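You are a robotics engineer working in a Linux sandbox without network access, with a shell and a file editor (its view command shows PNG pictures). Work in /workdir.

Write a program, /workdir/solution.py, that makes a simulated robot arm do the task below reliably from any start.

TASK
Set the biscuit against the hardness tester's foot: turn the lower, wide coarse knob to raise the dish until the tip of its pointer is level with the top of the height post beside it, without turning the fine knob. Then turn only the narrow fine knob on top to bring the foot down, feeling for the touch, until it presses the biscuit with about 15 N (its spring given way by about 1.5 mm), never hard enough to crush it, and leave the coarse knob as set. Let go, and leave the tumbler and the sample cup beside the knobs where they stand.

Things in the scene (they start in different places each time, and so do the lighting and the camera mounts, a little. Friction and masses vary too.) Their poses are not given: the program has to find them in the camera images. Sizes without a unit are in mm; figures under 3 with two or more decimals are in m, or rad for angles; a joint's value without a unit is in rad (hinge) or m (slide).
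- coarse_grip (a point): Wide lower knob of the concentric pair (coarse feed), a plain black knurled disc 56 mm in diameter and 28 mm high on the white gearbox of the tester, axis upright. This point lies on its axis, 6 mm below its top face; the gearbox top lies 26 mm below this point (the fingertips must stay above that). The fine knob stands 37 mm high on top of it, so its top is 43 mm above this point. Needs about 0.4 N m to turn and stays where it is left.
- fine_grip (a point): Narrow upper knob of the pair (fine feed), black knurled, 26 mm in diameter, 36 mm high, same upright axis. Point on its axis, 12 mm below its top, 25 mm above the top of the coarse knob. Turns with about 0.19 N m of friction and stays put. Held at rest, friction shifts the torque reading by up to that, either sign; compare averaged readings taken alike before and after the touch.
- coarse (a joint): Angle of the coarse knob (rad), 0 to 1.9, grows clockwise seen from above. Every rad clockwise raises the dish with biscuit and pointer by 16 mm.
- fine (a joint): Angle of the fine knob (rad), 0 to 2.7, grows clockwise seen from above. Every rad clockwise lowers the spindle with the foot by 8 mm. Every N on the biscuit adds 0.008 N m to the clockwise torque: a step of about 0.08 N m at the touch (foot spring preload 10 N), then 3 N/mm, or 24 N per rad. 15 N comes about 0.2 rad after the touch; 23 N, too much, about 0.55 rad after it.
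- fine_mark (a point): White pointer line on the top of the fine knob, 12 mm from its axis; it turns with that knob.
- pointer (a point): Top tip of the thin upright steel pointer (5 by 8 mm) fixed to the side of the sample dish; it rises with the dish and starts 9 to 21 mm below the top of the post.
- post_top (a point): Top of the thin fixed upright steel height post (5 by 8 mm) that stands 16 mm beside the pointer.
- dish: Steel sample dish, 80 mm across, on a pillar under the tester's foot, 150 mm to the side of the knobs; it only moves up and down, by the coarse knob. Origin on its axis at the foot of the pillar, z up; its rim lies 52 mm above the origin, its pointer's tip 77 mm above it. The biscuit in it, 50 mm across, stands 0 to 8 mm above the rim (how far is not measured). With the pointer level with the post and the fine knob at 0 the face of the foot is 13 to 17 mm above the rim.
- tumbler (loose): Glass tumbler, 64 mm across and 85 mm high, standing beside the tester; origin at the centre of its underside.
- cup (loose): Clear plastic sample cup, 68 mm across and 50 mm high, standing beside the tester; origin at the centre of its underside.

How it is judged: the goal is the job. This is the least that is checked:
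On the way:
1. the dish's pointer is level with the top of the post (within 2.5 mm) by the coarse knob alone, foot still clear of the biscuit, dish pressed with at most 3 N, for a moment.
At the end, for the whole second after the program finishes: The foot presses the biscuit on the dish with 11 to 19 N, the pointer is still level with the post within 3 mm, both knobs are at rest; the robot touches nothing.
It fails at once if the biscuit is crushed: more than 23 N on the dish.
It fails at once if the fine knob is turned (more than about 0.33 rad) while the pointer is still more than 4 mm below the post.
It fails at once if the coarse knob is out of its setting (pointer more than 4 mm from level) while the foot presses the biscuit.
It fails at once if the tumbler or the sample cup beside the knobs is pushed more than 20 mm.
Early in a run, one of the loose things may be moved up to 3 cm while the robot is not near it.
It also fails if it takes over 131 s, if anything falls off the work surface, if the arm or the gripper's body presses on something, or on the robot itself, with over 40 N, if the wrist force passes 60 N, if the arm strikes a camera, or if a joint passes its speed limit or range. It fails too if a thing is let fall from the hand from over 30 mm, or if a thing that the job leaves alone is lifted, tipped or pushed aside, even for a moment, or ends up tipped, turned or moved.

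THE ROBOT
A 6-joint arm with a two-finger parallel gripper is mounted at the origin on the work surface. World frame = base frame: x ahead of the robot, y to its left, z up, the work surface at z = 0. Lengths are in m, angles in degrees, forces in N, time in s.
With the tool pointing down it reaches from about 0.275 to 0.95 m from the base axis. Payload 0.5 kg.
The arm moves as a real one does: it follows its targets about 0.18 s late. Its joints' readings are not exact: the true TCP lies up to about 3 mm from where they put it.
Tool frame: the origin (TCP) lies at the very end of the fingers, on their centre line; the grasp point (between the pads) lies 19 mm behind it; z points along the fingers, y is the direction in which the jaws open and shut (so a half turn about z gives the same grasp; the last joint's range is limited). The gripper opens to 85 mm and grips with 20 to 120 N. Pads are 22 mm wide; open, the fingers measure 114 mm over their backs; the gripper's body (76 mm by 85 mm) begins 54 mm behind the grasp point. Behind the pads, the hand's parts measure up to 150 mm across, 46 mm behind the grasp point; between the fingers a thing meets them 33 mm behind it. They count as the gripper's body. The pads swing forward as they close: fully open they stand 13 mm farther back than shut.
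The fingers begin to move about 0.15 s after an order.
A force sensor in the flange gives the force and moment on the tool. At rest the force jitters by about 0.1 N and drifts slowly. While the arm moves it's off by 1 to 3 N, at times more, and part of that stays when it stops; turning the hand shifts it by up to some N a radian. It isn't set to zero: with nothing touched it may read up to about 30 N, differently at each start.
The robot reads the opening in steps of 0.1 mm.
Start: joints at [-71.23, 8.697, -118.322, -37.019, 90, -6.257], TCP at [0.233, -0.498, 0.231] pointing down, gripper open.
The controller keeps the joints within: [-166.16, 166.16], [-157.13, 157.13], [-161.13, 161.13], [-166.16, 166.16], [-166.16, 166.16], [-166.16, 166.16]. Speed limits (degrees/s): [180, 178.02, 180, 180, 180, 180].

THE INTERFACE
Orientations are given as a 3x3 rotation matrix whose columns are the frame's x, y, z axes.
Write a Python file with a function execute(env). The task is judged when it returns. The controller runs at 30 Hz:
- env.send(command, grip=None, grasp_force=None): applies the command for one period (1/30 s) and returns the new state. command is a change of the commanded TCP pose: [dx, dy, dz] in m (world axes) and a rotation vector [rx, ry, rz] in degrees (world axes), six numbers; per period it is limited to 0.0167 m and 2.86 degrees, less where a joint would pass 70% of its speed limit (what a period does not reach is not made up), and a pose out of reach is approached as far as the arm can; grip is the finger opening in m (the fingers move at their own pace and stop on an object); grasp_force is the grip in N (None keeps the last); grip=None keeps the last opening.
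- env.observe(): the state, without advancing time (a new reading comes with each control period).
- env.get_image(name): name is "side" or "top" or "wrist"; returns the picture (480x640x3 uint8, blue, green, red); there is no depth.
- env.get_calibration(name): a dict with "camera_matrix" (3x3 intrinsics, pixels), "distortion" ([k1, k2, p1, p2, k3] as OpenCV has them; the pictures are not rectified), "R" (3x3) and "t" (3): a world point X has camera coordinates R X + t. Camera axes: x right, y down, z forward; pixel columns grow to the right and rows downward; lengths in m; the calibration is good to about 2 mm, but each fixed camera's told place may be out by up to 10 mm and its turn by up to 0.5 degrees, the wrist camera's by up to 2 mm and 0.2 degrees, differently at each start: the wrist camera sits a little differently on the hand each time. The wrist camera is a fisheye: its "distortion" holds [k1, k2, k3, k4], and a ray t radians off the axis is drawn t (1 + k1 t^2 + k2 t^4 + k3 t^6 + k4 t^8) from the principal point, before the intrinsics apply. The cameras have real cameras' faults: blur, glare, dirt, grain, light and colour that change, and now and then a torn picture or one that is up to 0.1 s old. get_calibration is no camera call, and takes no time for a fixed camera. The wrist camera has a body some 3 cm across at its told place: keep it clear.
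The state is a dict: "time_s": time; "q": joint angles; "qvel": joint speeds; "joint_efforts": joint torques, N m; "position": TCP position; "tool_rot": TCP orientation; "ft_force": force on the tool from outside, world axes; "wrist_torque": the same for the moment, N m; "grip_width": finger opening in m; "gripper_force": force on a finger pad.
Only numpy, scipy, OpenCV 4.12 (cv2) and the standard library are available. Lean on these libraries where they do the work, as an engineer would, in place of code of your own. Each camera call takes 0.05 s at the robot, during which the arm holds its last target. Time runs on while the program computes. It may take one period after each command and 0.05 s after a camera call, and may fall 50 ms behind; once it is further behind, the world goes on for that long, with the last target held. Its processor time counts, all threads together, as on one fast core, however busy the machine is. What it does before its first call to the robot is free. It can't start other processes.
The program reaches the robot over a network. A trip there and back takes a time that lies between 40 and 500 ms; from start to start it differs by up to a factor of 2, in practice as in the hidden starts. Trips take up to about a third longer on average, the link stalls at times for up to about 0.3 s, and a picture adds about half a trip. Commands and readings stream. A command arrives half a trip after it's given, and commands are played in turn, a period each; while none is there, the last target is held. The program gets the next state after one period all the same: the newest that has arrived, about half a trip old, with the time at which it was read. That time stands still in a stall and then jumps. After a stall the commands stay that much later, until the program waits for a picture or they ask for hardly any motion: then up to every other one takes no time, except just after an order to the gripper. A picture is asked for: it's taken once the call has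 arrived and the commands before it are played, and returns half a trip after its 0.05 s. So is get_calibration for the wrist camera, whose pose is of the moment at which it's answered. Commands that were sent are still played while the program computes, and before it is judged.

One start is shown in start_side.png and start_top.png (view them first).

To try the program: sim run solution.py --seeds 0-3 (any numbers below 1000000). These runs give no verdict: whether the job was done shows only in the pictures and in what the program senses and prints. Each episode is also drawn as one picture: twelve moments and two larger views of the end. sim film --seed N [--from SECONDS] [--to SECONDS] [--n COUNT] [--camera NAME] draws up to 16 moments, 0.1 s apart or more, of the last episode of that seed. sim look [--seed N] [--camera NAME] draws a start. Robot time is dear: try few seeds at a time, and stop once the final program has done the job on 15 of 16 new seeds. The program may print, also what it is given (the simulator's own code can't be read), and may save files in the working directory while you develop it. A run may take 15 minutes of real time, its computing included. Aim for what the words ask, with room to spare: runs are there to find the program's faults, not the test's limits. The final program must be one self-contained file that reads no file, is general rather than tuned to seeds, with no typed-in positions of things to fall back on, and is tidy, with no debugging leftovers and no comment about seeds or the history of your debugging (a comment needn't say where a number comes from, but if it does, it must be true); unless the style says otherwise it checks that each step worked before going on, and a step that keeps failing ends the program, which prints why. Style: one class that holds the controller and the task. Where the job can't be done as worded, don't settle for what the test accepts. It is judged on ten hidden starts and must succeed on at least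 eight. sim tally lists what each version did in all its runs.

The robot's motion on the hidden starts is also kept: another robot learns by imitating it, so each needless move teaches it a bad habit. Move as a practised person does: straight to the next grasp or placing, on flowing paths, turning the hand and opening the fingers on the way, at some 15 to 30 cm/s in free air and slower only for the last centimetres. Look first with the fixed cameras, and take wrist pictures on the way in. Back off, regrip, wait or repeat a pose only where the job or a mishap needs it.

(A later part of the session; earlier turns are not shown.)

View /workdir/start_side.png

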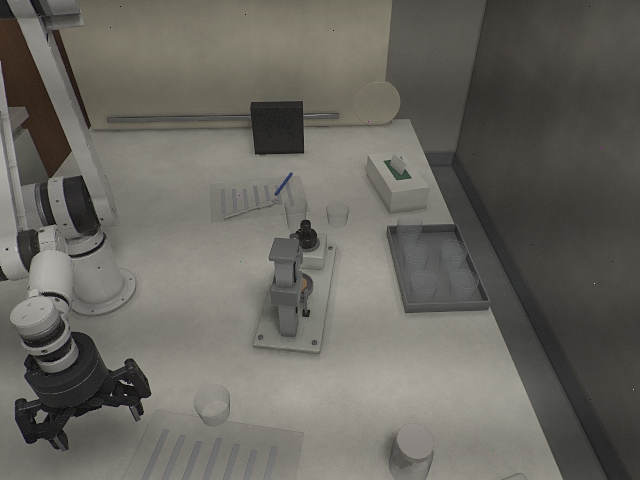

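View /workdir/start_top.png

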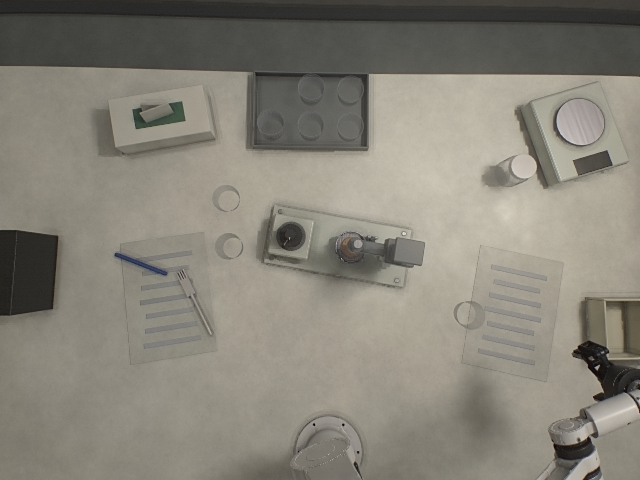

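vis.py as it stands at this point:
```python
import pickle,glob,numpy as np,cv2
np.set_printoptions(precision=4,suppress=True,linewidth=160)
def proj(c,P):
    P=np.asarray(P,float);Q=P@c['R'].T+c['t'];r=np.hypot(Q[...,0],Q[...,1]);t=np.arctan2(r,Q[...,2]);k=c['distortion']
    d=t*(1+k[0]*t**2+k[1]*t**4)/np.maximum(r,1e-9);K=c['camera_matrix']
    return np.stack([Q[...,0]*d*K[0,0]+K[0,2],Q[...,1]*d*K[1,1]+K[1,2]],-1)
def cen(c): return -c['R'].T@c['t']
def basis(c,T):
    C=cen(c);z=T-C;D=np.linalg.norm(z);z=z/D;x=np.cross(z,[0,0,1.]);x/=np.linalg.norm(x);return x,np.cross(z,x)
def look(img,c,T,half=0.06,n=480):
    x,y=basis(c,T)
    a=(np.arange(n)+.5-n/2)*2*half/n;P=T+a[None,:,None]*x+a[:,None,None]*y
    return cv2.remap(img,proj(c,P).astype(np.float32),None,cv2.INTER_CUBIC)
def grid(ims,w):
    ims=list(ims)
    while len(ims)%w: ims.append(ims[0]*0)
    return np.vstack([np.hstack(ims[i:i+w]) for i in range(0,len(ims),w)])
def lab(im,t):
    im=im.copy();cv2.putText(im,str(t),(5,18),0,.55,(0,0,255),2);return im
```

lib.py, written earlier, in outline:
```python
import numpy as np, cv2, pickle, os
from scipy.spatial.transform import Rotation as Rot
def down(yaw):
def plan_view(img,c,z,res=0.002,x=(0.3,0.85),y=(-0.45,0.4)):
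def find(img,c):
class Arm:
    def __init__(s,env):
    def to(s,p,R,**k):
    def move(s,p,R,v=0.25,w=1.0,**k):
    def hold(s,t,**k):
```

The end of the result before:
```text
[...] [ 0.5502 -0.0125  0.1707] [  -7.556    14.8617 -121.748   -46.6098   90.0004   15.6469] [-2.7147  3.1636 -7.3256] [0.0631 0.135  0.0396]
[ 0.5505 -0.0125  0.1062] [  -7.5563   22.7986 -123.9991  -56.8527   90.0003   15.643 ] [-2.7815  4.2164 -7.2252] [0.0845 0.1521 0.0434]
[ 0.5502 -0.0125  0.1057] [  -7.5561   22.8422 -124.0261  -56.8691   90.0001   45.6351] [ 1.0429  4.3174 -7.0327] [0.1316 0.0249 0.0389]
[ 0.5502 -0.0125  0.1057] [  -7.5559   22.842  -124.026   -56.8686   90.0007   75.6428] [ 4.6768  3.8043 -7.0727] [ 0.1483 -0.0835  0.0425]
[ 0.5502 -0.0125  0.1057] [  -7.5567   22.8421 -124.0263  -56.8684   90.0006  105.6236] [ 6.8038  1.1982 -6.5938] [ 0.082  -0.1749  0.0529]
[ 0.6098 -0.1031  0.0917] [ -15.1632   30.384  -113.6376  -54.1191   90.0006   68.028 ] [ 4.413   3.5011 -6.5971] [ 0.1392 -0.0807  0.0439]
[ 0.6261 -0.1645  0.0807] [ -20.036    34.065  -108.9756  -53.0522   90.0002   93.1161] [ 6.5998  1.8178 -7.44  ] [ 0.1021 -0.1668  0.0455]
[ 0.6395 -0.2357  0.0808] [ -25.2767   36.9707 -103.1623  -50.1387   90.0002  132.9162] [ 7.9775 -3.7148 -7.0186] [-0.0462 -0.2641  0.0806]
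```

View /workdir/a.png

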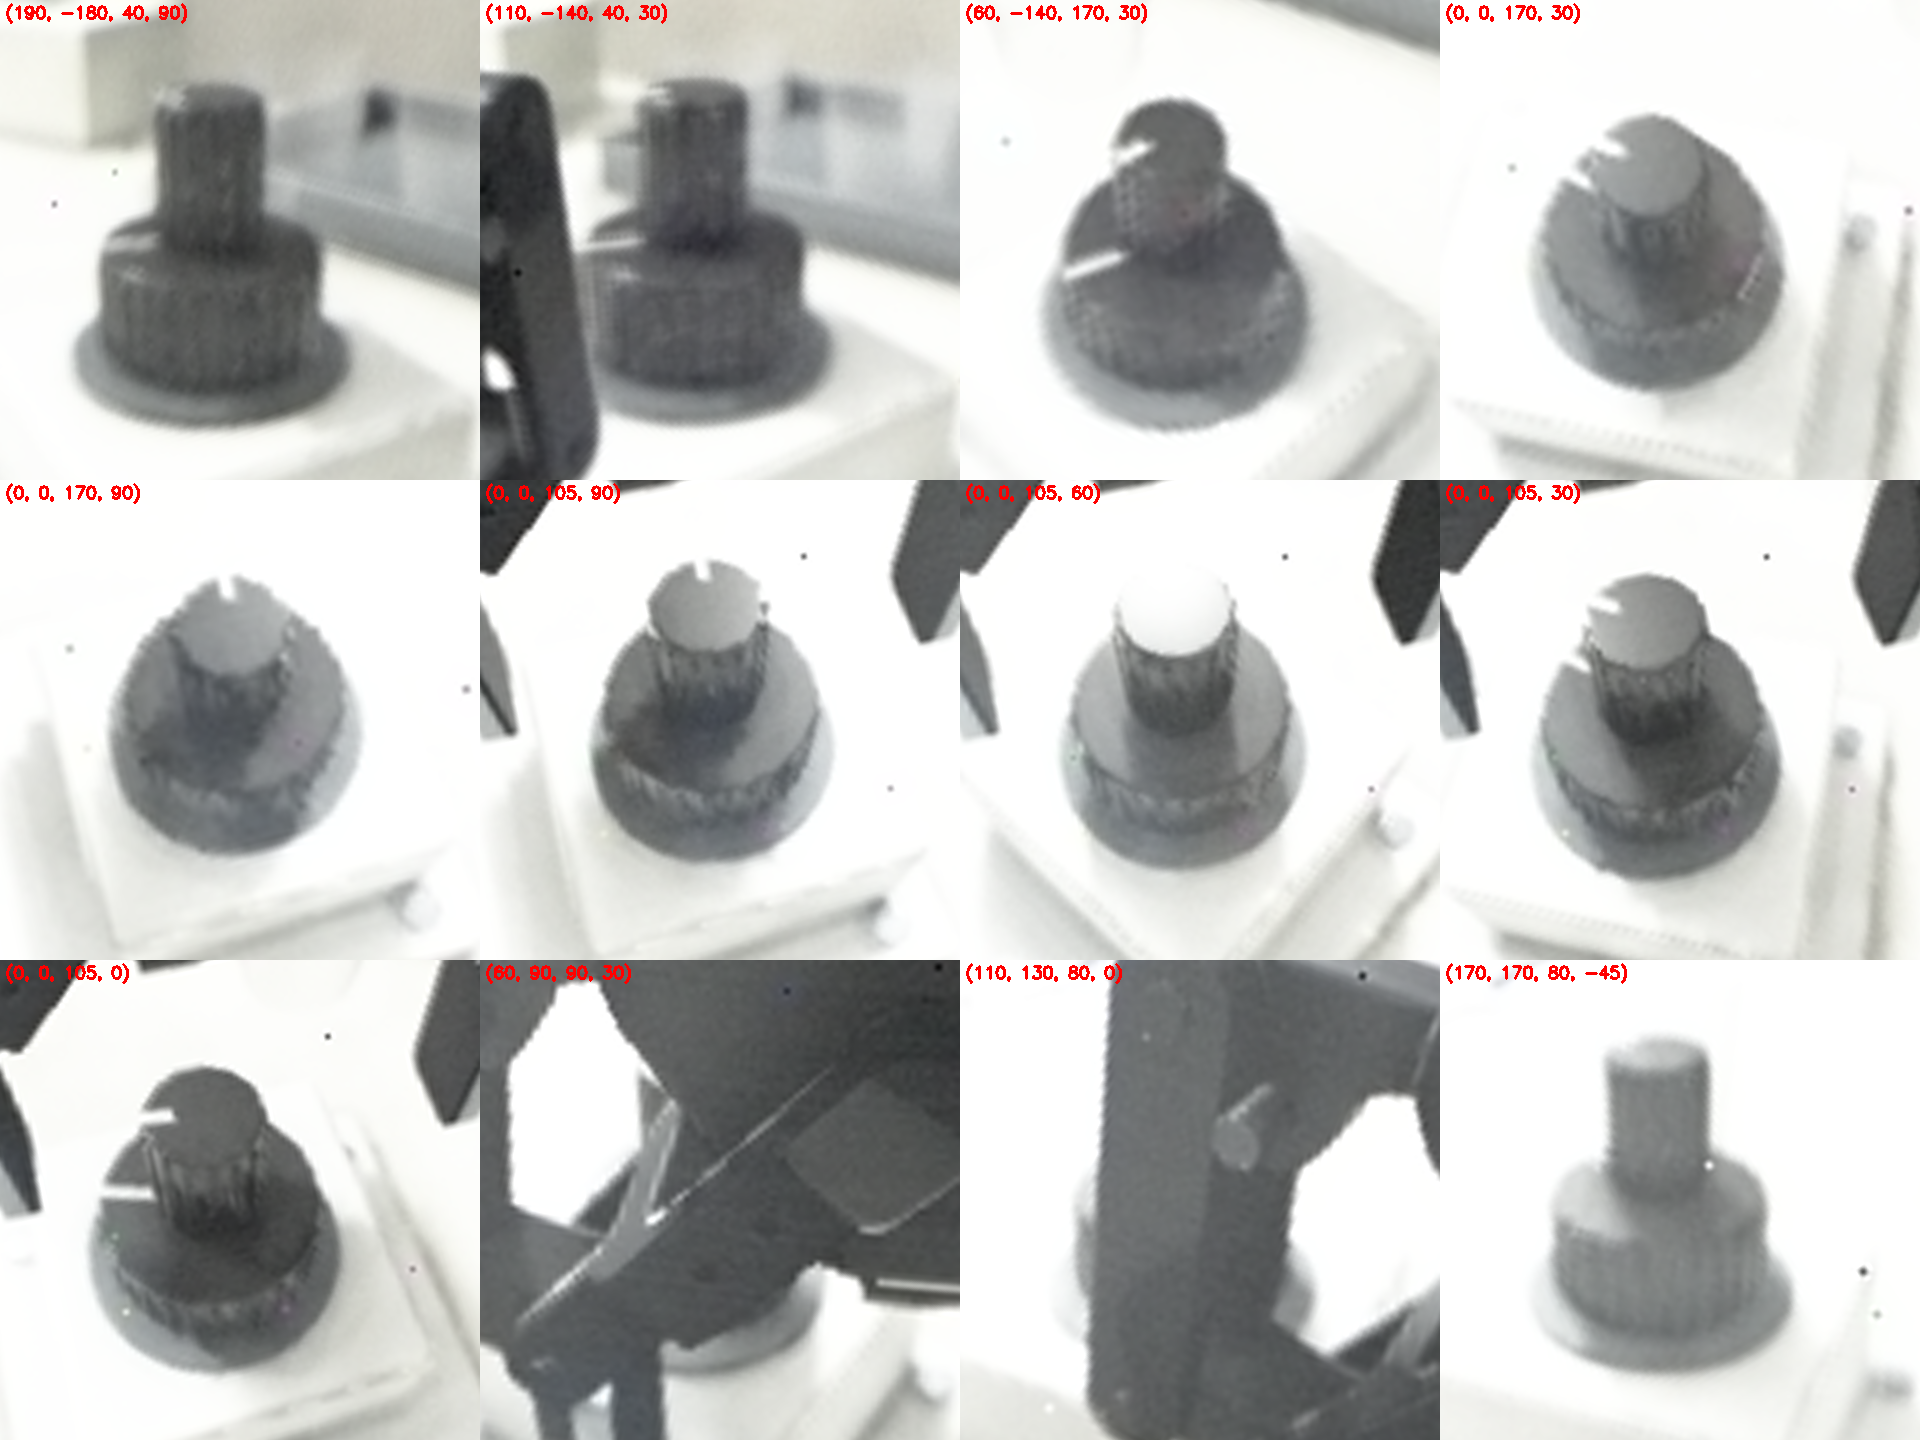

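```bash
cd /workdir; cat > fitk.py <<'E'
from vis import *
from scipy.optimize import minimize
from scipy.ndimage import map_coordinates
o=pickle.load(open(glob.glob('d/p1_*')[0],'rb'));S=o['shots']
use=[0,2,3,4,5,6,7,8,11]
G={i:cv2.GaussianBlur(cv2.medianBlur(S[i]['im'][0],3).astype(np.float32).mean(2),(0,0),.6) for i in use}
def outline(C,xy,cyl):
    T=np.r_[xy,0.09];z=T-C;z/=np.linalg.norm(z);x=np.cross(z,[0,0,1]);x/=np.linalg.norm(x);y=np.cross(z,x)
    a=np.linspace(0,2*np.pi,90);H=[]
    for r,z0,z1 in cyl:
        P=np.vstack([np.c_[xy[0]+r*np.cos(a),xy[1]+r*np.sin(a),0*a+zz] for zz in(z0,z1)])-C
        q=(np.c_[P@x,P@y]/(P@z)[:,None]).astype(np.float32);H.append(cv2.convexHull(q)[:,0])
    pts=[];ns=[]
    for i,h in enumerate(H):
        h=np.vstack([h,h[:1]]).astype(float);s=np.r_[0,np.cumsum(np.linalg.norm(np.diff(h,axis=0),axis=1))]
        t=np.linspace(0,s[-1],80,endpoint=False);f=lambda t:np.c_[np.interp(t%s[-1],s,h[:,0]),np.interp(t%s[-1],s,h[:,1])]
        p=f(t);d=f(t+1e-3)-f(t-1e-3);n=np.c_[d[:,1],-d[:,0]];n/=np.linalg.norm(n,axis=1)[:,None]
        k=[all(cv2.pointPolygonTest(g,tuple(pp),False)<0 for j,g in enumerate(H) if j!=i) for pp in p]
        pts.append(p[k]);ns.append(n[k])
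    p=np.vstack(pts);n=np.vstack(ns);B=np.array([x,y]);return C+z+p@B,n@B
def unpack(p):
    p=p/1e3;return p[:2],[(p[2],p[3]-0.002,p[3]),(0.028,p[3],p[4]),(0.013,p[4],p[4]+0.037)],p[5:8]
def cam(i,m):
    c=dict(S[i]['c']);c['t']=c['t']-c['R']@S[i]['s']['tool_rot']@m;return c
from scipy.optimize import least_squares
p=np.r_[o['k']*1e3,35,62,92,0,0,0]
for it in range(6):
    obs=[]
    xy,cyl,m=unpack(p)
    for i in use:
        c=cam(i,m);P,N=outline(cen(c),xy,cyl);s=np.linspace(-1,1,41)*(0.03 if it<2 else 0.012)
        uv=proj(c,P[:,None]+s[None,:,None]*N[:,None]);g=map_coordinates(G[i],[uv[...,1],uv[...,0]],order=3)
        d=np.gradient(g,axis=1);j=d.argmax(1);k=(j>0)&(j<40)&(g[:,-1]-g[:,0]>25)
        E=(P+s[j][:,None]*N-cen(c))[k];obs.append((i,E/np.linalg.norm(E,axis=1)[:,None]))
    def res(p):
        xy,cyl,m=unpack(p);R=[]
        for i,E in obs:
            C=cen(cam(i,m));t=np.linspace(0.08,0.32,1200);Q=C+t[None,:,None]*E[:,None];rr=np.hypot(Q[...,0]-xy[0],Q[...,1]-xy[1])
            D=[]
            for r,z0,z1 in cyl:
                a=rr-r;b=np.maximum(z0-Q[...,2],Q[...,2]-z1);D.append((np.hypot(np.maximum(a,0),np.maximum(b,0))+np.minimum(np.maximum(a,b),0)).min(1))
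            R.append(np.min(D,0)*1e3)
        return np.r_[np.concatenate(R),p[5:]*0.5,(p[7])*5]
    r=least_squares(res,p,loss='soft_l1',f_scale=.5,diff_step=None,max_nfev=8);p=r.x;print(p,np.std(r.fun))
E
time python3 fitk.py
```

```text
[544.2524  -9.3578  35.1236  61.7197  89.4493   0.9613  -0.2183   0.0004] 1.0020350628989194
[544.0317  -9.0502  35.3557  61.3882  89.0335   1.0735  -0.2141  -0.0231] 0.9135109327456876
[544.0734  -8.9881  35.3692  61.3319  89.1069   1.0845  -0.2905   0.0019] 0.59030907682118
[544.0919  -8.9878  35.3868  61.5317  89.1197   1.0719  -0.293   -0.0107] 0.5858747605777456
[544.0848  -8.9953  35.3852  61.5274  89.1209   1.0758  -0.2907  -0.0093] 0.5810226214946438
[544.0789  -8.9934  35.384   61.5248  89.1228   1.0775  -0.2881  -0.0085] 0.5804852620659091

real	1m4.467s
user	0m58.409s
sys	0m6.229s
```

```bash
cd /workdir; cat >> lib.py <<'E'
def proj(c,P):
    P=np.asarray(P,float);Q=P@c['R'].T+c['t'];r=np.hypot(Q[...,0],Q[...,1]);t=np.arctan2(r,Q[...,2]);k=c['distortion']
    d=t*(1+k[0]*t**2+k[1]*t**4)/np.maximum(r,1e-9);K=c['camera_matrix']
    return np.stack([Q[...,0]*d*K[0,0]+K[0,2],Q[...,1]*d*K[1,1]+K[1,2]],-1)
def knob_fit(img,c,k):
    C=-c['R'].T@c['t'];g=cv2.medianBlur(img,3).astype(np.float32).mean(2);res=0.0005
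    for reach in (60,8):
        T=np.r_[k,0.075];z=T-C;D=np.linalg.norm(z);z/=D;x=np.cross(z,[0,0,1]);x/=np.linalg.norm(x);y=np.cross(z,x)
        h=130;a=np.arange(-h-reach,h+reach+1)*res
        v=cv2.remap(g,proj(c,T+a[None,:,None]*x+a[:,None,None]*y).astype(np.float32),None,cv2.INTER_CUBIC)
        v=cv2.GaussianBlur(v,(0,0),1.5);gy,gx=np.gradient(v);m=np.hypot(gx,gy)+5
        M=np.zeros((2*h+1,)*2,np.uint8);an=np.linspace(0,2*np.pi,72)
        for r,z0,z1 in ((.0355,.059,.062),(.028,.062,.090),(.013,.09,.127)):
            P=np.vstack([np.c_[k[0]+r*np.cos(an),k[1]+r*np.sin(an),0*an+zz] for zz in(z0,z1)])-C
            q=np.c_[P@x,P@y]/(P@z)[:,None]*D/res+h
            cv2.fillConvexPoly(M,cv2.convexHull(np.round(q*16).astype(np.int32)),255,cv2.LINE_8,4)
        ty,tx=np.gradient(cv2.GaussianBlur(M.astype(np.float32),(0,0),1.0))
        s=-(cv2.matchTemplate(gx/m,tx,cv2.TM_CCORR)+cv2.matchTemplate(gy/m,ty,cv2.TM_CCORR))/np.hypot(tx,ty).sum()
        i,j=np.unravel_index(s.argmax(),s.shape);d=T+((j-reach)*x+(i-reach)*y)*res-C
        k=(C+d*(T[2]-C[2])/d[2])[:2]
    return k,s.max()
E
cat lib.py > probe2.py; cat >> probe2.py <<'E'
def execute(env):
    a=Arm(env);top=env.get_image('top');c=env.get_calibration('top')
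    k,yaw,sc=find(top,c);print(k,np.degrees(yaw),sc)
    u=np.array([np.cos(yaw),np.sin(yaw),0]);v=np.cross([0,0,1],u)
    def W(uu,vv,z): return np.r_[k,0]+u*uu/1e3+v*vv/1e3+[0,0,z/1e3]
    def go(uu,vv,z,th,shot=True,**kw):
        a.move(W(uu,vv,z),down(yaw+np.radians(th)),**kw)
        if shot: a.shot((uu,vv,z,th))
    marks=[]
    def mark(n): marks.append((n,len(a.log),a.s['time_s']))
    go(190,-190,150,30,False)
    go(110,-148,48,30)
    go(50,-148,48,30)
    go(30,-120,150,60,False)
    go(0,0,140,110)
    k,sc=knob_fit(a.shots[-1]['im'][0],a.shots[-1]['c'],k);print(k,sc)
    go(0,0,88,110,grip=0.064)
    mark('probe');f0=a.s['ft_force']
    while a.p[2]>0.066 and abs(a.s['ft_force']-f0)[2]<6: a.to(a.p-[0,0,0.0002],a.R)
    print('stopped',a.s['position'],a.s['ft_force']-f0);zs=a.s['position'][2]*1e3
    a.shot('deep');z=max(76,zs+5)
    go(0,0,z,110,False);a.hold(.5);mark('grip');a.hold(1.5,grip=0.04,grasp_force=40);mark('turn')
    go(0,0,z,110-np.degrees(13.1/16),w=.7);mark('open');a.hold(1,grip=0.07)
    go(0,0,102,110,grip=0.07);a.hold(1,grip=0.036);mark('grip2');a.hold(1.5,grip=0.01,grasp_force=80);mark('stiff')
    for d in ([1,0,0],[0,1,0]):
        p=a.p.copy();a.move(p+a.R@d*0.001,a.R);a.hold(.6);a.move(p,a.R);a.hold(.6)
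    mark('fine');th=0;R0=a.R;M=[]
    while th<2.4:
        th+=0.01;a.to(a.p,Rot.from_rotvec([0,0,-th]).as_matrix()@R0);M.append(a.s['wrist_torque'][2])
        if th>0.6 and np.mean(M[-4:])-np.mean(M[35:55])>0.11: break
    mark('stop');a.shot('end');mark('open2');a.hold(1,grip=0.06);a.move(a.p+[0,0,.06],a.R)
    pickle.dump(dict(top=top,c=c,k=k,yaw=yaw,shots=a.shots,log=a.log,marks=marks),open('/workdir/d/p2_%d.pkl'%os.getpid(),'wb'))
E
python3 - <<'E'
from lib import *
import glob,time
o=pickle.load(open(glob.glob('d/p1_*')[0],'rb'))
for s in o['shots']:
    t=time.time();print(s['tag'],knob_fit(s['im'][0],s['c'],o['k']),time.time()-t)
E
sim run probe2.py --seeds 0; ls d; python3 -c "import matplotlib"
```

```text
(190, -180, 40, 90) (array([ 0.54279187, -0.009147  ]), np.float32(0.65502673)) 0.20977473258972168
(110, -140, 40, 30) (array([ 0.54655669, -0.0070861 ]), np.float32(0.50889534)) 0.16663193702697754
(60, -140, 170, 30) (array([ 0.5459641 , -0.00677821]), np.float32(0.69119245)) 0.14584803581237793
(0, 0, 170, 30) (array([ 0.54435639, -0.00861404]), np.float32(0.63112843)) 0.12119078636169434
(0, 0, 170, 90) (array([ 0.5431359, -0.0086452]), np.float32(0.64796925)) 0.10761189460754395
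(0, 0, 105, 90) (array([ 0.5430904 , -0.00988615]), np.float32(0.6023536)) 0.12457728385925293
(0, 0, 105, 60) (array([ 0.54315953, -0.0087683 ]), np.float32(0.54782313)) 0.13876104354858398
(0, 0, 105, 30) (array([ 0.54385581, -0.0083771 ]), np.float32(0.66951704)) 0.14753985404968262
(0, 0, 105, 0) (array([ 0.544108  , -0.00819996]), np.float32(0.715724)) 0.14966750144958496
(60, 90, 90, 30) (array([ 0.54310971, -0.00992707]), np.float32(0.24281405)) 0.14268064498901367
(110, 130, 80, 0) (array([ 0.54565149, -0.01342469]), np.float32(0.17829679)) 0.13992810249328613
(170, 170, 80, -45) (array([ 0.54481558, -0.00835165]), np.float32(0.54368407)) 0.15070033073425293
seed 0: ran (41.38 s, 0.05 s of it while the program computed)
  peaks (forces smoothed over 0.04 s; joint_speed as a share of its limit): {'wrist_N': 12.39, 'joint_speed': 0.34}
  printed:
    [ 0.55  -0.012] -113.19859051364821 0.85877484
    [ 0.54376792 -0.01002548] 0.6900454
    stopped [ 0.54393334 -0.01051016  0.0700463 ] [0.63832085 0.3106086  1.70637895]
seed 0 drawn, picture: /workdir/pics/film_4_0.png
1 run
p0_0_1324.pkl
p0_1_1325.pkl
p1_2711.pkl
p2_4132.pkl
Traceback (most recent call last):
  File "<string>", line 1, in <module>
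    import matplotlib
ModuleNotFoundError: No module named 'matplotlib'
```

```bash
cd /workdir; cat >> vis.py <<'E'
def plot(series,t,marks=(),W=1600,H=200):
    out=[]
    for name,Y in series:
        Y=np.array(Y,float).reshape(len(t),-1);im=np.full((H,W,3),255,np.uint8);lo,hi=Y.min(),Y.max();hi+=1e-9
        X=(np.array(t)-t[0])/(t[-1]-t[0])*(W-70)+60
        for g in np.linspace(lo,hi,6):
            y=int(H-10-(g-lo)/(hi-lo)*(H-25));cv2.line(im,(60,y),(W,y),(225,)*3);cv2.putText(im,'%.3f'%g,(0,y+4),0,.4,(0,0,0))
        for n,tm in marks:
            x=int((tm-t[0])/(t[-1]-t[0])*(W-70)+60);cv2.line(im,(x,0),(x,H),(180,)*3);cv2.putText(im,'%s %.1f'%(n,tm),(x,H-2),0,.4,(0,0,0))
        for y,c in zip(Y.T,[(0,0,255),(0,160,0),(255,0,0),(0,0,0),(0,160,200),(200,0,200)]):
            cv2.polylines(im,[np.c_[X,H-10-(y-lo)/(hi-lo)*(H-25)].astype(np.int32)],False,c,1,cv2.LINE_AA)
        cv2.putText(im,name,(70,14),0,.5,(0,0,0));out.append(im)
    return np.vstack(out)
E
python3 - <<'E'
from vis import *
o=pickle.load(open(glob.glob('d/p2_*')[0],'rb'));L=o['log'][o['marks'][0][1]:];g=lambda k:np.array([l[k] for l in L])
t=g('time_s');R=g('tool_rot');F=np.einsum('nji,nj->ni',R,g('ft_force'));M=np.einsum('nji,nj->ni',R,g('wrist_torque'))
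yaw=lambda R:np.unwrap(np.arctan2(R[:,1,0],R[:,0,0]))
cv2.imwrite('a.png',plot([('F tool',F-F[0]),('Mxy',(M-M[0])[:,:2]),('Mz',g('wrist_torque')[:,2]),('yaw',np.c_[yaw(R),yaw(g('cR'))]),('xy',np.c_[g('position')[:,:2]-o['k'],g('cp')[:,:2]-o['k']]*1e3),('z',np.c_[g('position')[:,2],g('cp')[:,2]]),('w',g('grip_width')),('gf',g('gripper_force'))],t,[(m[0],m[2]) for m in o['marks']]))
cv2.imwrite('b.png',grid([lab(cv2.resize(s['im'][0][150:400,150:550],None,fx=2,fy=2,interpolation=cv2.INTER_CUBIC),s['tag']) for s in o['shots'][2:]],2))
E
```

View /workdir/a.png

View /workdir/b.png

View /workdir/pics/film_4_0.png

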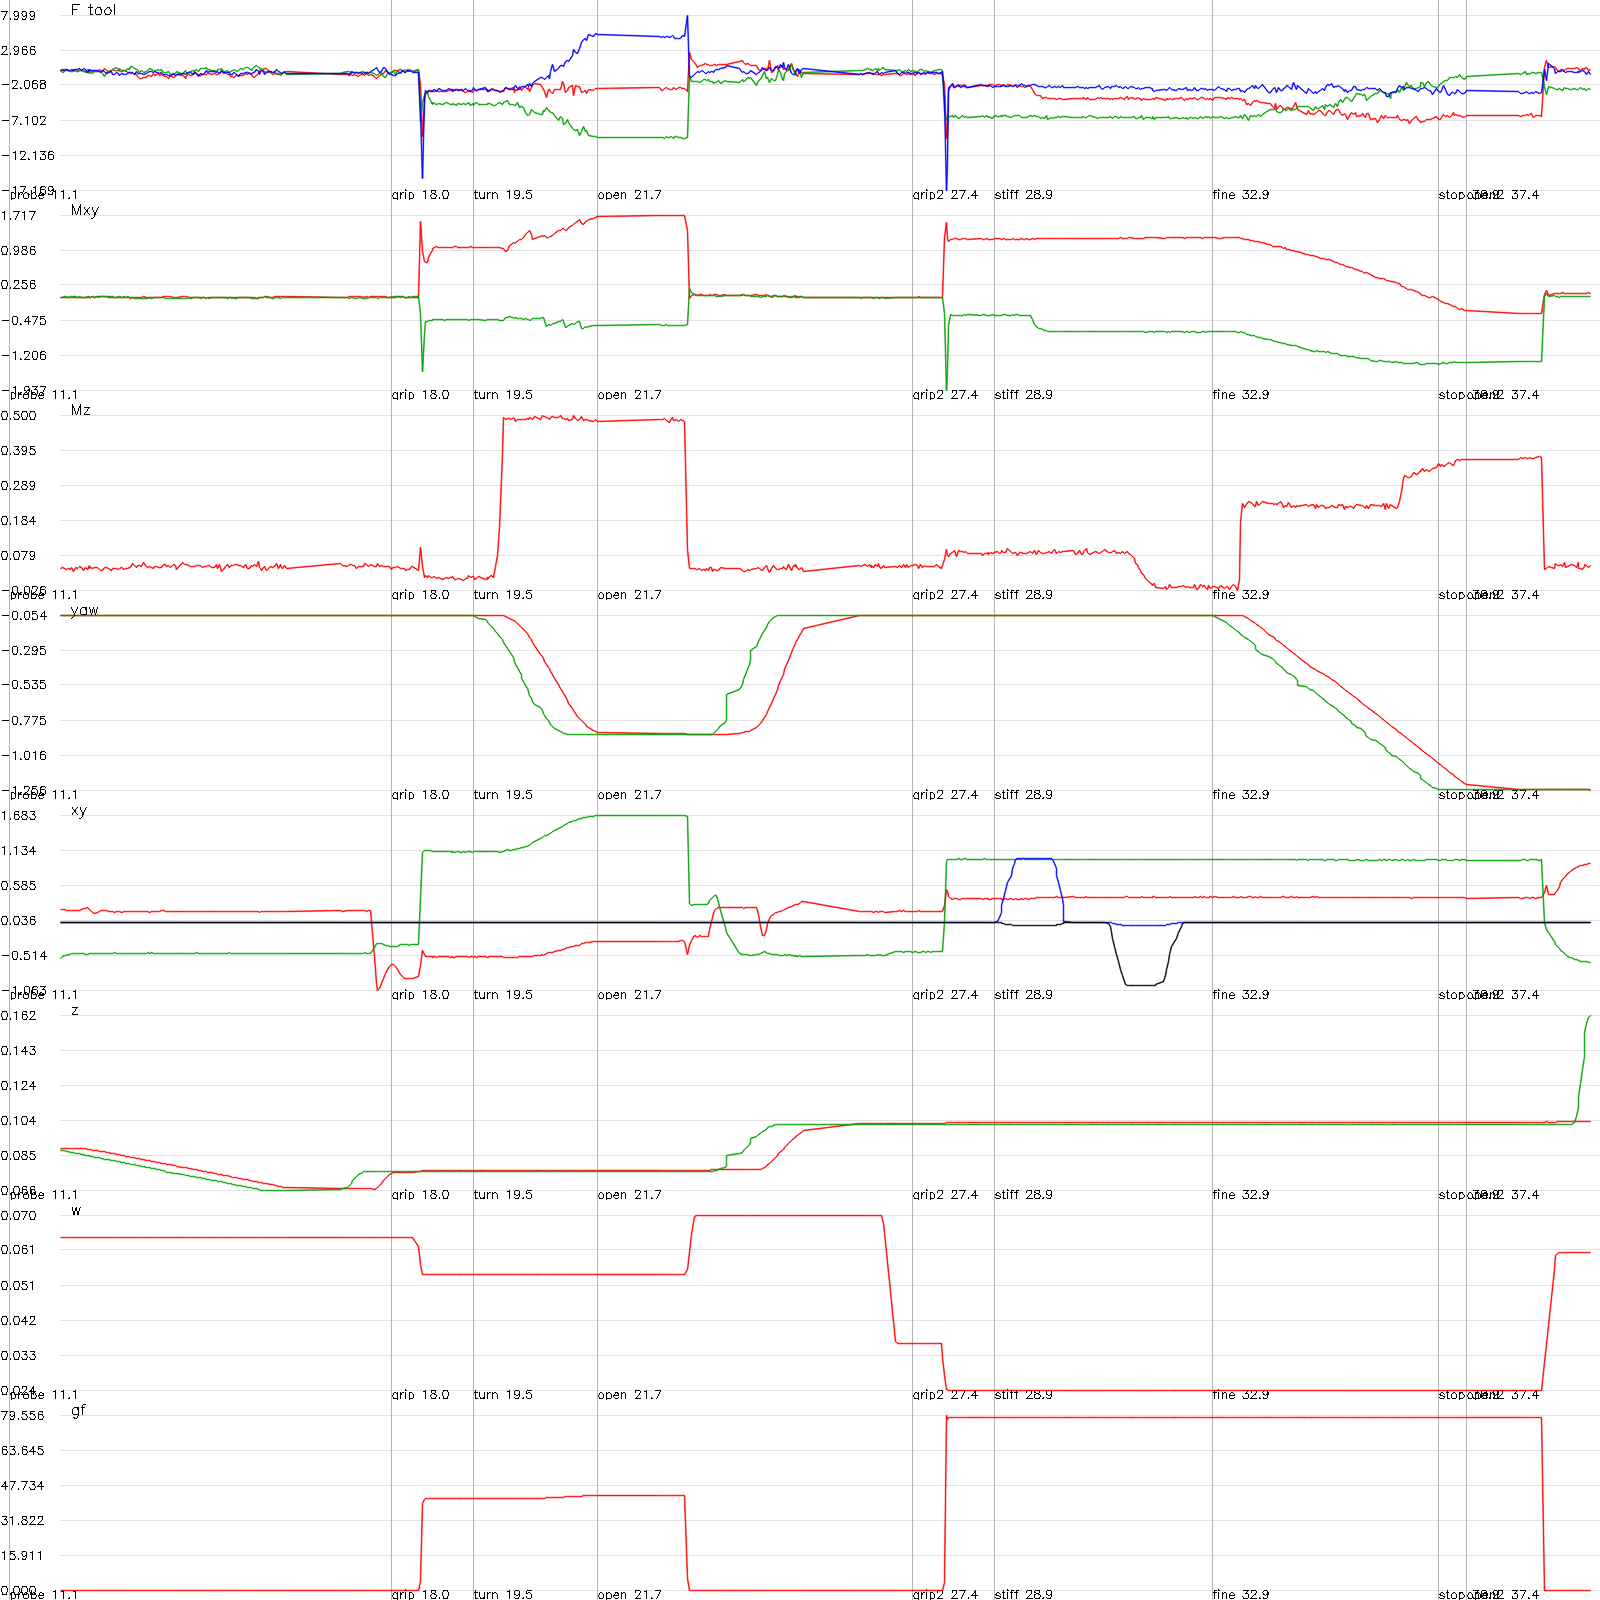

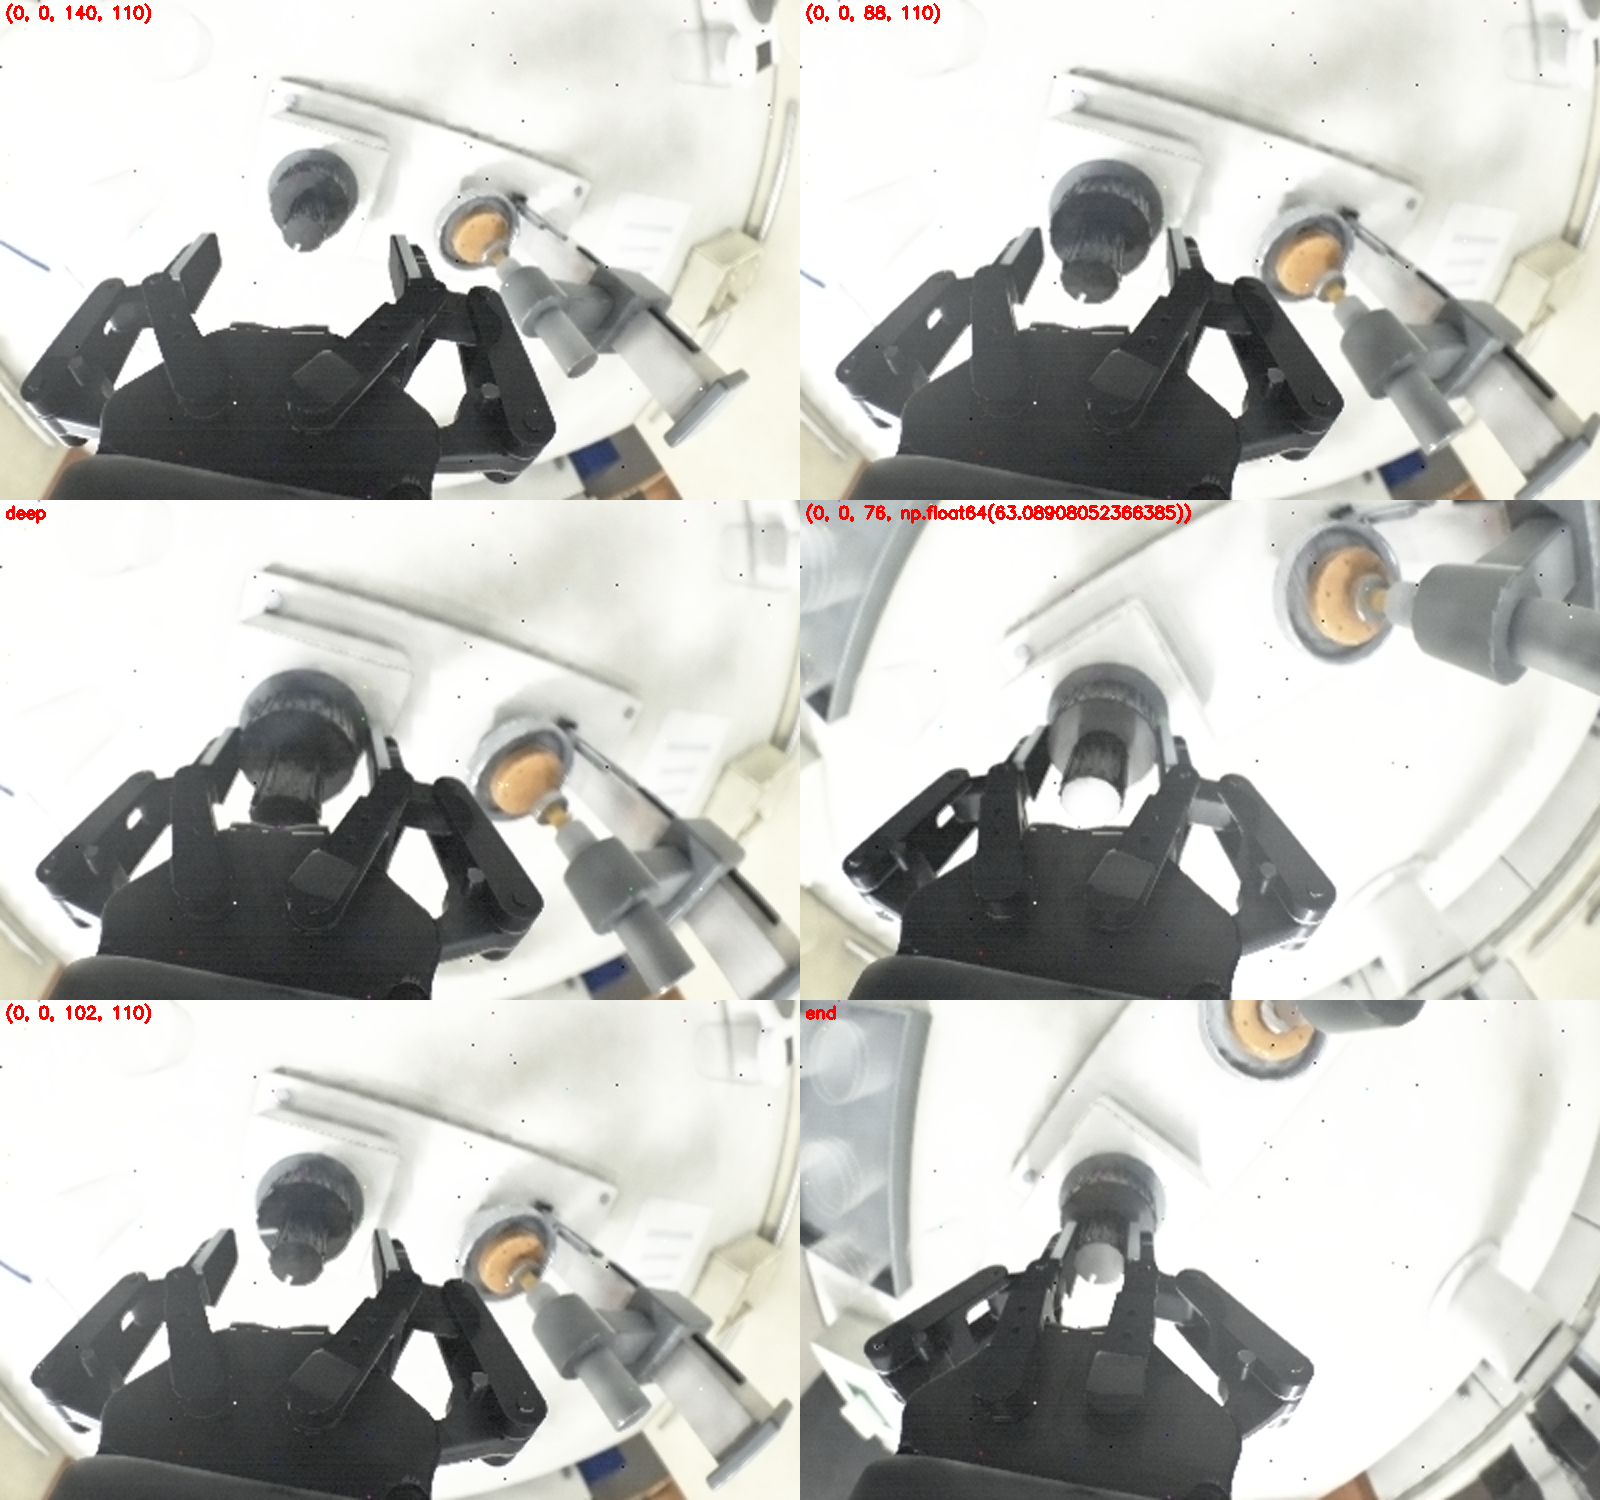

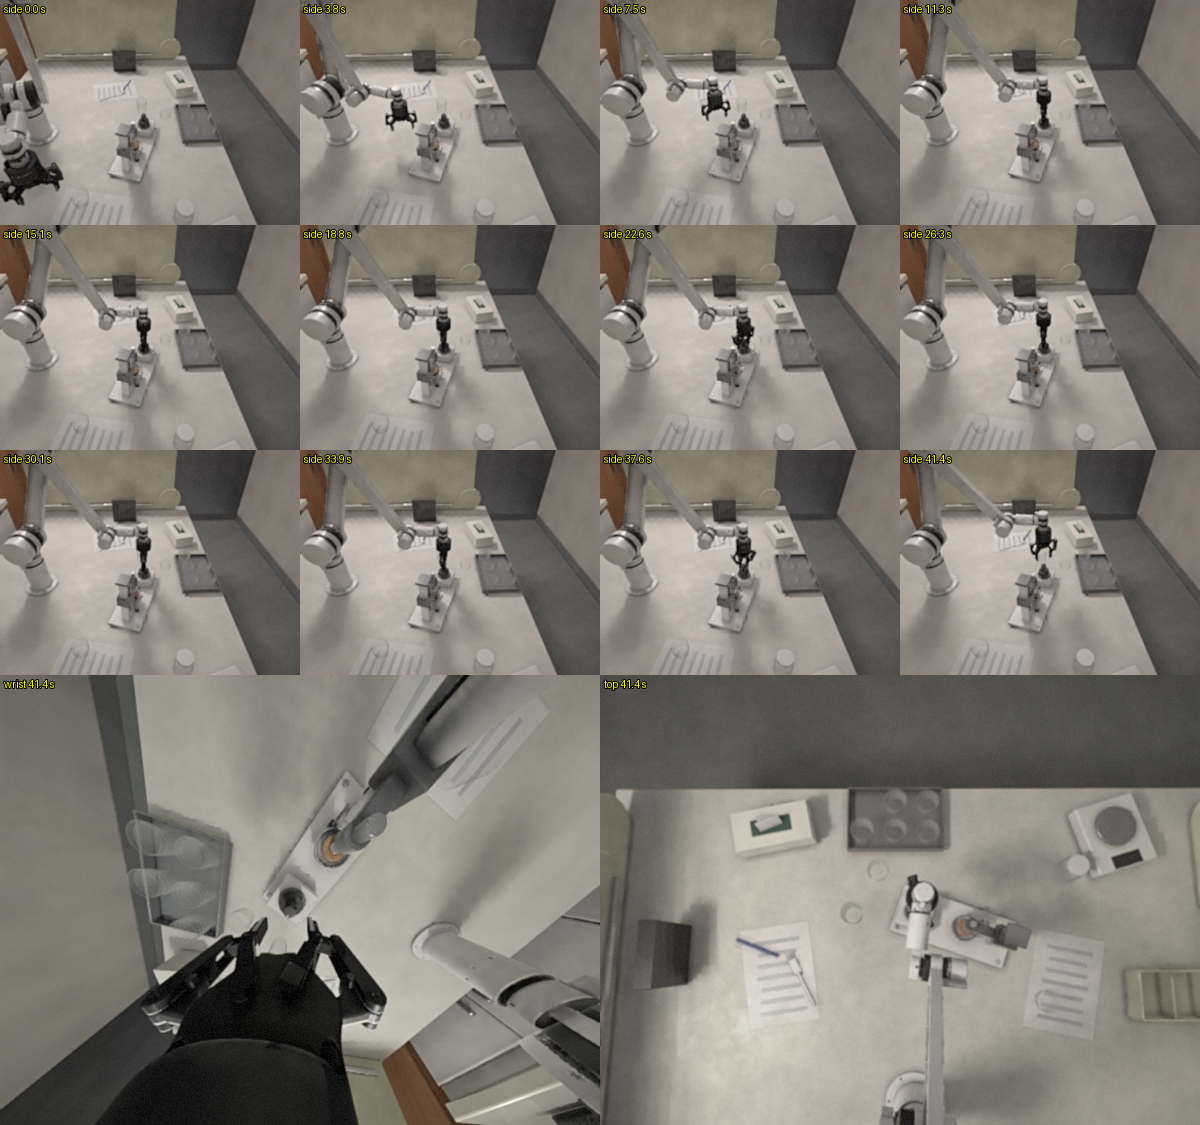

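```bash
cd /workdir; cat lib.py > probe3.py; cat >> probe3.py <<'E'
def execute(env):
    a=Arm(env);top=env.get_image('top');c=env.get_calibration('top')
    k,yaw,sc=find(top,c);print(k,np.degrees(yaw),sc);k0=k
    u=np.array([np.cos(yaw),np.sin(yaw),0]);v=np.cross([0,0,1],u)
    def W(uu,vv,z): return np.r_[k,0]+u*uu/1e3+v*vv/1e3+[0,0,z/1e3]
    def go(uu,vv,z,th,shot=True,**kw):
        a.move(W(uu,vv,z),down(yaw+np.radians(th)),**kw)
        if shot: a.shot((uu,vv,z,th),2)
    go(190,-190,150,30,False)
    go(120,-143,48,30)
    go(60,-143,48,30)
    go(30,-120,150,60,False)
    go(0,0,135,110)
    k,sc=knob_fit(a.shots[-1]['im'][0],a.shots[-1]['c'],k);print(k,sc)
    pickle.dump(dict(top=top,c=c,k0=k0,k=k,yaw=yaw,shots=a.shots,log=a.log),open('/workdir/d/p3_%d_%d.pkl'%(k0[0]*1e3,k0[1]*1e3),'wb'))
E
sim run probe3.py --seeds 1,3,4,5,6,8,9,11 || sim run probe3.py --seeds 1-9; ls d
python3 - <<'E'
from vis import *
ims=[]
for f in sorted(glob.glob('d/p3_*')):
    o=pickle.load(open(f,'rb'))
    yaw=o['yaw'];u=np.array([np.cos(yaw),np.sin(yaw),0]);v=np.cross([0,0,1],u)
    T=np.r_[o['k'],0.075]+u*.19+v*.03;S=o['shots']
    ims+=[lab(look(s['im'][0],s['c'],T,.06,320),f[5:]) for s in S[:2]]+[look(S[2]['im'][0],S[2]['c'],np.r_[o['k'],.08],.06,320)]
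cv2.imwrite('a.png',grid(ims,6))
E
```

View /workdir/a.png

```text
seed 1: ran (14.43 s, 0.11 s of it while the program computed)
  peaks (forces smoothed over 0.04 s; joint_speed as a share of its limit): {'wrist_N': 1.02, 'joint_speed': 0.26}
  printed:
    [0.524 0.124] -76.56897112931834 0.8595238
    [0.53044364 0.11517462] 0.6767547
seed 3: ran (13.44 s, 0.05 s of it while the program computed)
  peaks (forces smoothed over 0.04 s; joint_speed as a share of its limit): {'wrist_N': 1.13, 'joint_speed': 0.28}
  printed:
    [ 0.49  -0.024] -88.31531568210372 0.8664739
    [ 0.48987392 -0.01445743] 0.6608277
seed 4: ran (14.7 s, 0.06 s of it while the program computed)
  peaks (forces smoothed over 0.04 s; joint_speed as a share of its limit): {'wrist_N': 0.93, 'joint_speed': 0.35}
  printed:
    [0.568 0.034] -112.98871680208065 0.90635383
    [0.57621255 0.03351017] 0.66627645
seed 5: ran (13.02 s, 0.05 s of it while the program computed)
  peaks (forces smoothed over 0.04 s; joint_speed as a share of its limit): {'wrist_N': 0.94, 'joint_speed': 0.34}
  printed:
    [0.56  0.084] -104.82647997035568 0.8873957
    [0.56321354 0.08702742] 0.68456954
seed 6: ran (12.8 s, 0.05 s of it while the program computed)
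  peaks (forces smoothed over 0.04 s; joint_speed as a share of its limit): {'wrist_N': 0.9, 'joint_speed': 0.29}
  printed:
    [ 0.532 -0.002] -98.3658861240326 0.88735455
    [0.53440105 0.00390461] 0.5784802
seed 8: ran (13.46 s)
  peaks (forces smoothed over 0.04 s; joint_speed as a share of its limit): {'wrist_N': 1.06, 'joint_speed': 0.28}
  printed:
    [0.514 0.114] -82.5685920288275 0.8448894
    [0.51238267 0.12081285] 0.6882754
seed 9: ran (14.02 s, 0.06 s of it while the program computed)
  peaks (forces smoothed over 0.04 s; joint_speed as a share of its limit): {'wrist_N': 1.15, 'joint_speed': 0.25}
  printed:
    [ 0.578 -0.006] -81.5110561194953 0.88002276
    [ 0.56897738 -0.00616895] 0.66764677
seed 11: ran (13.62 s, 0.06 s of it while the program computed)
  peaks (forces smoothed over 0.04 s; joint_speed as a share of its limit): {'wrist_N': 1.17, 'joint_speed': 0.5}
  printed:
    [0.482 0.03 ] -112.10944834375168 0.9027536
    [0.49286815 0.03104159] 0.6962251
seed 1 drawn, picture: /workdir/pics/film_12_1.png
seed 3 drawn, picture: /workdir/pics/film_12_3.png
seed 4 drawn, picture: /workdir/pics/film_12_4.png
seed 5 drawn, picture: /workdir/pics/film_12_5.png
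seed 6 drawn, picture: /workdir/pics/film_12_6.png
seed 8 drawn, picture: /workdir/pics/film_12_8.png
seed 9 drawn, picture: /workdir/pics/film_12_9.png
seed 11 drawn, picture: /workdir/pics/film_12_11.png
8 run
p0_0_1324.pkl
p0_1_1325.pkl
p1_2711.pkl
p2_4132.pkl
p3_482_30.pkl
p3_490_-23.pkl
p3_514_114.pkl
p3_524_124.pkl
p3_532_-1.pkl
p3_560_84.pkl
p3_568_34.pkl
p3_578_-5.pkl
```

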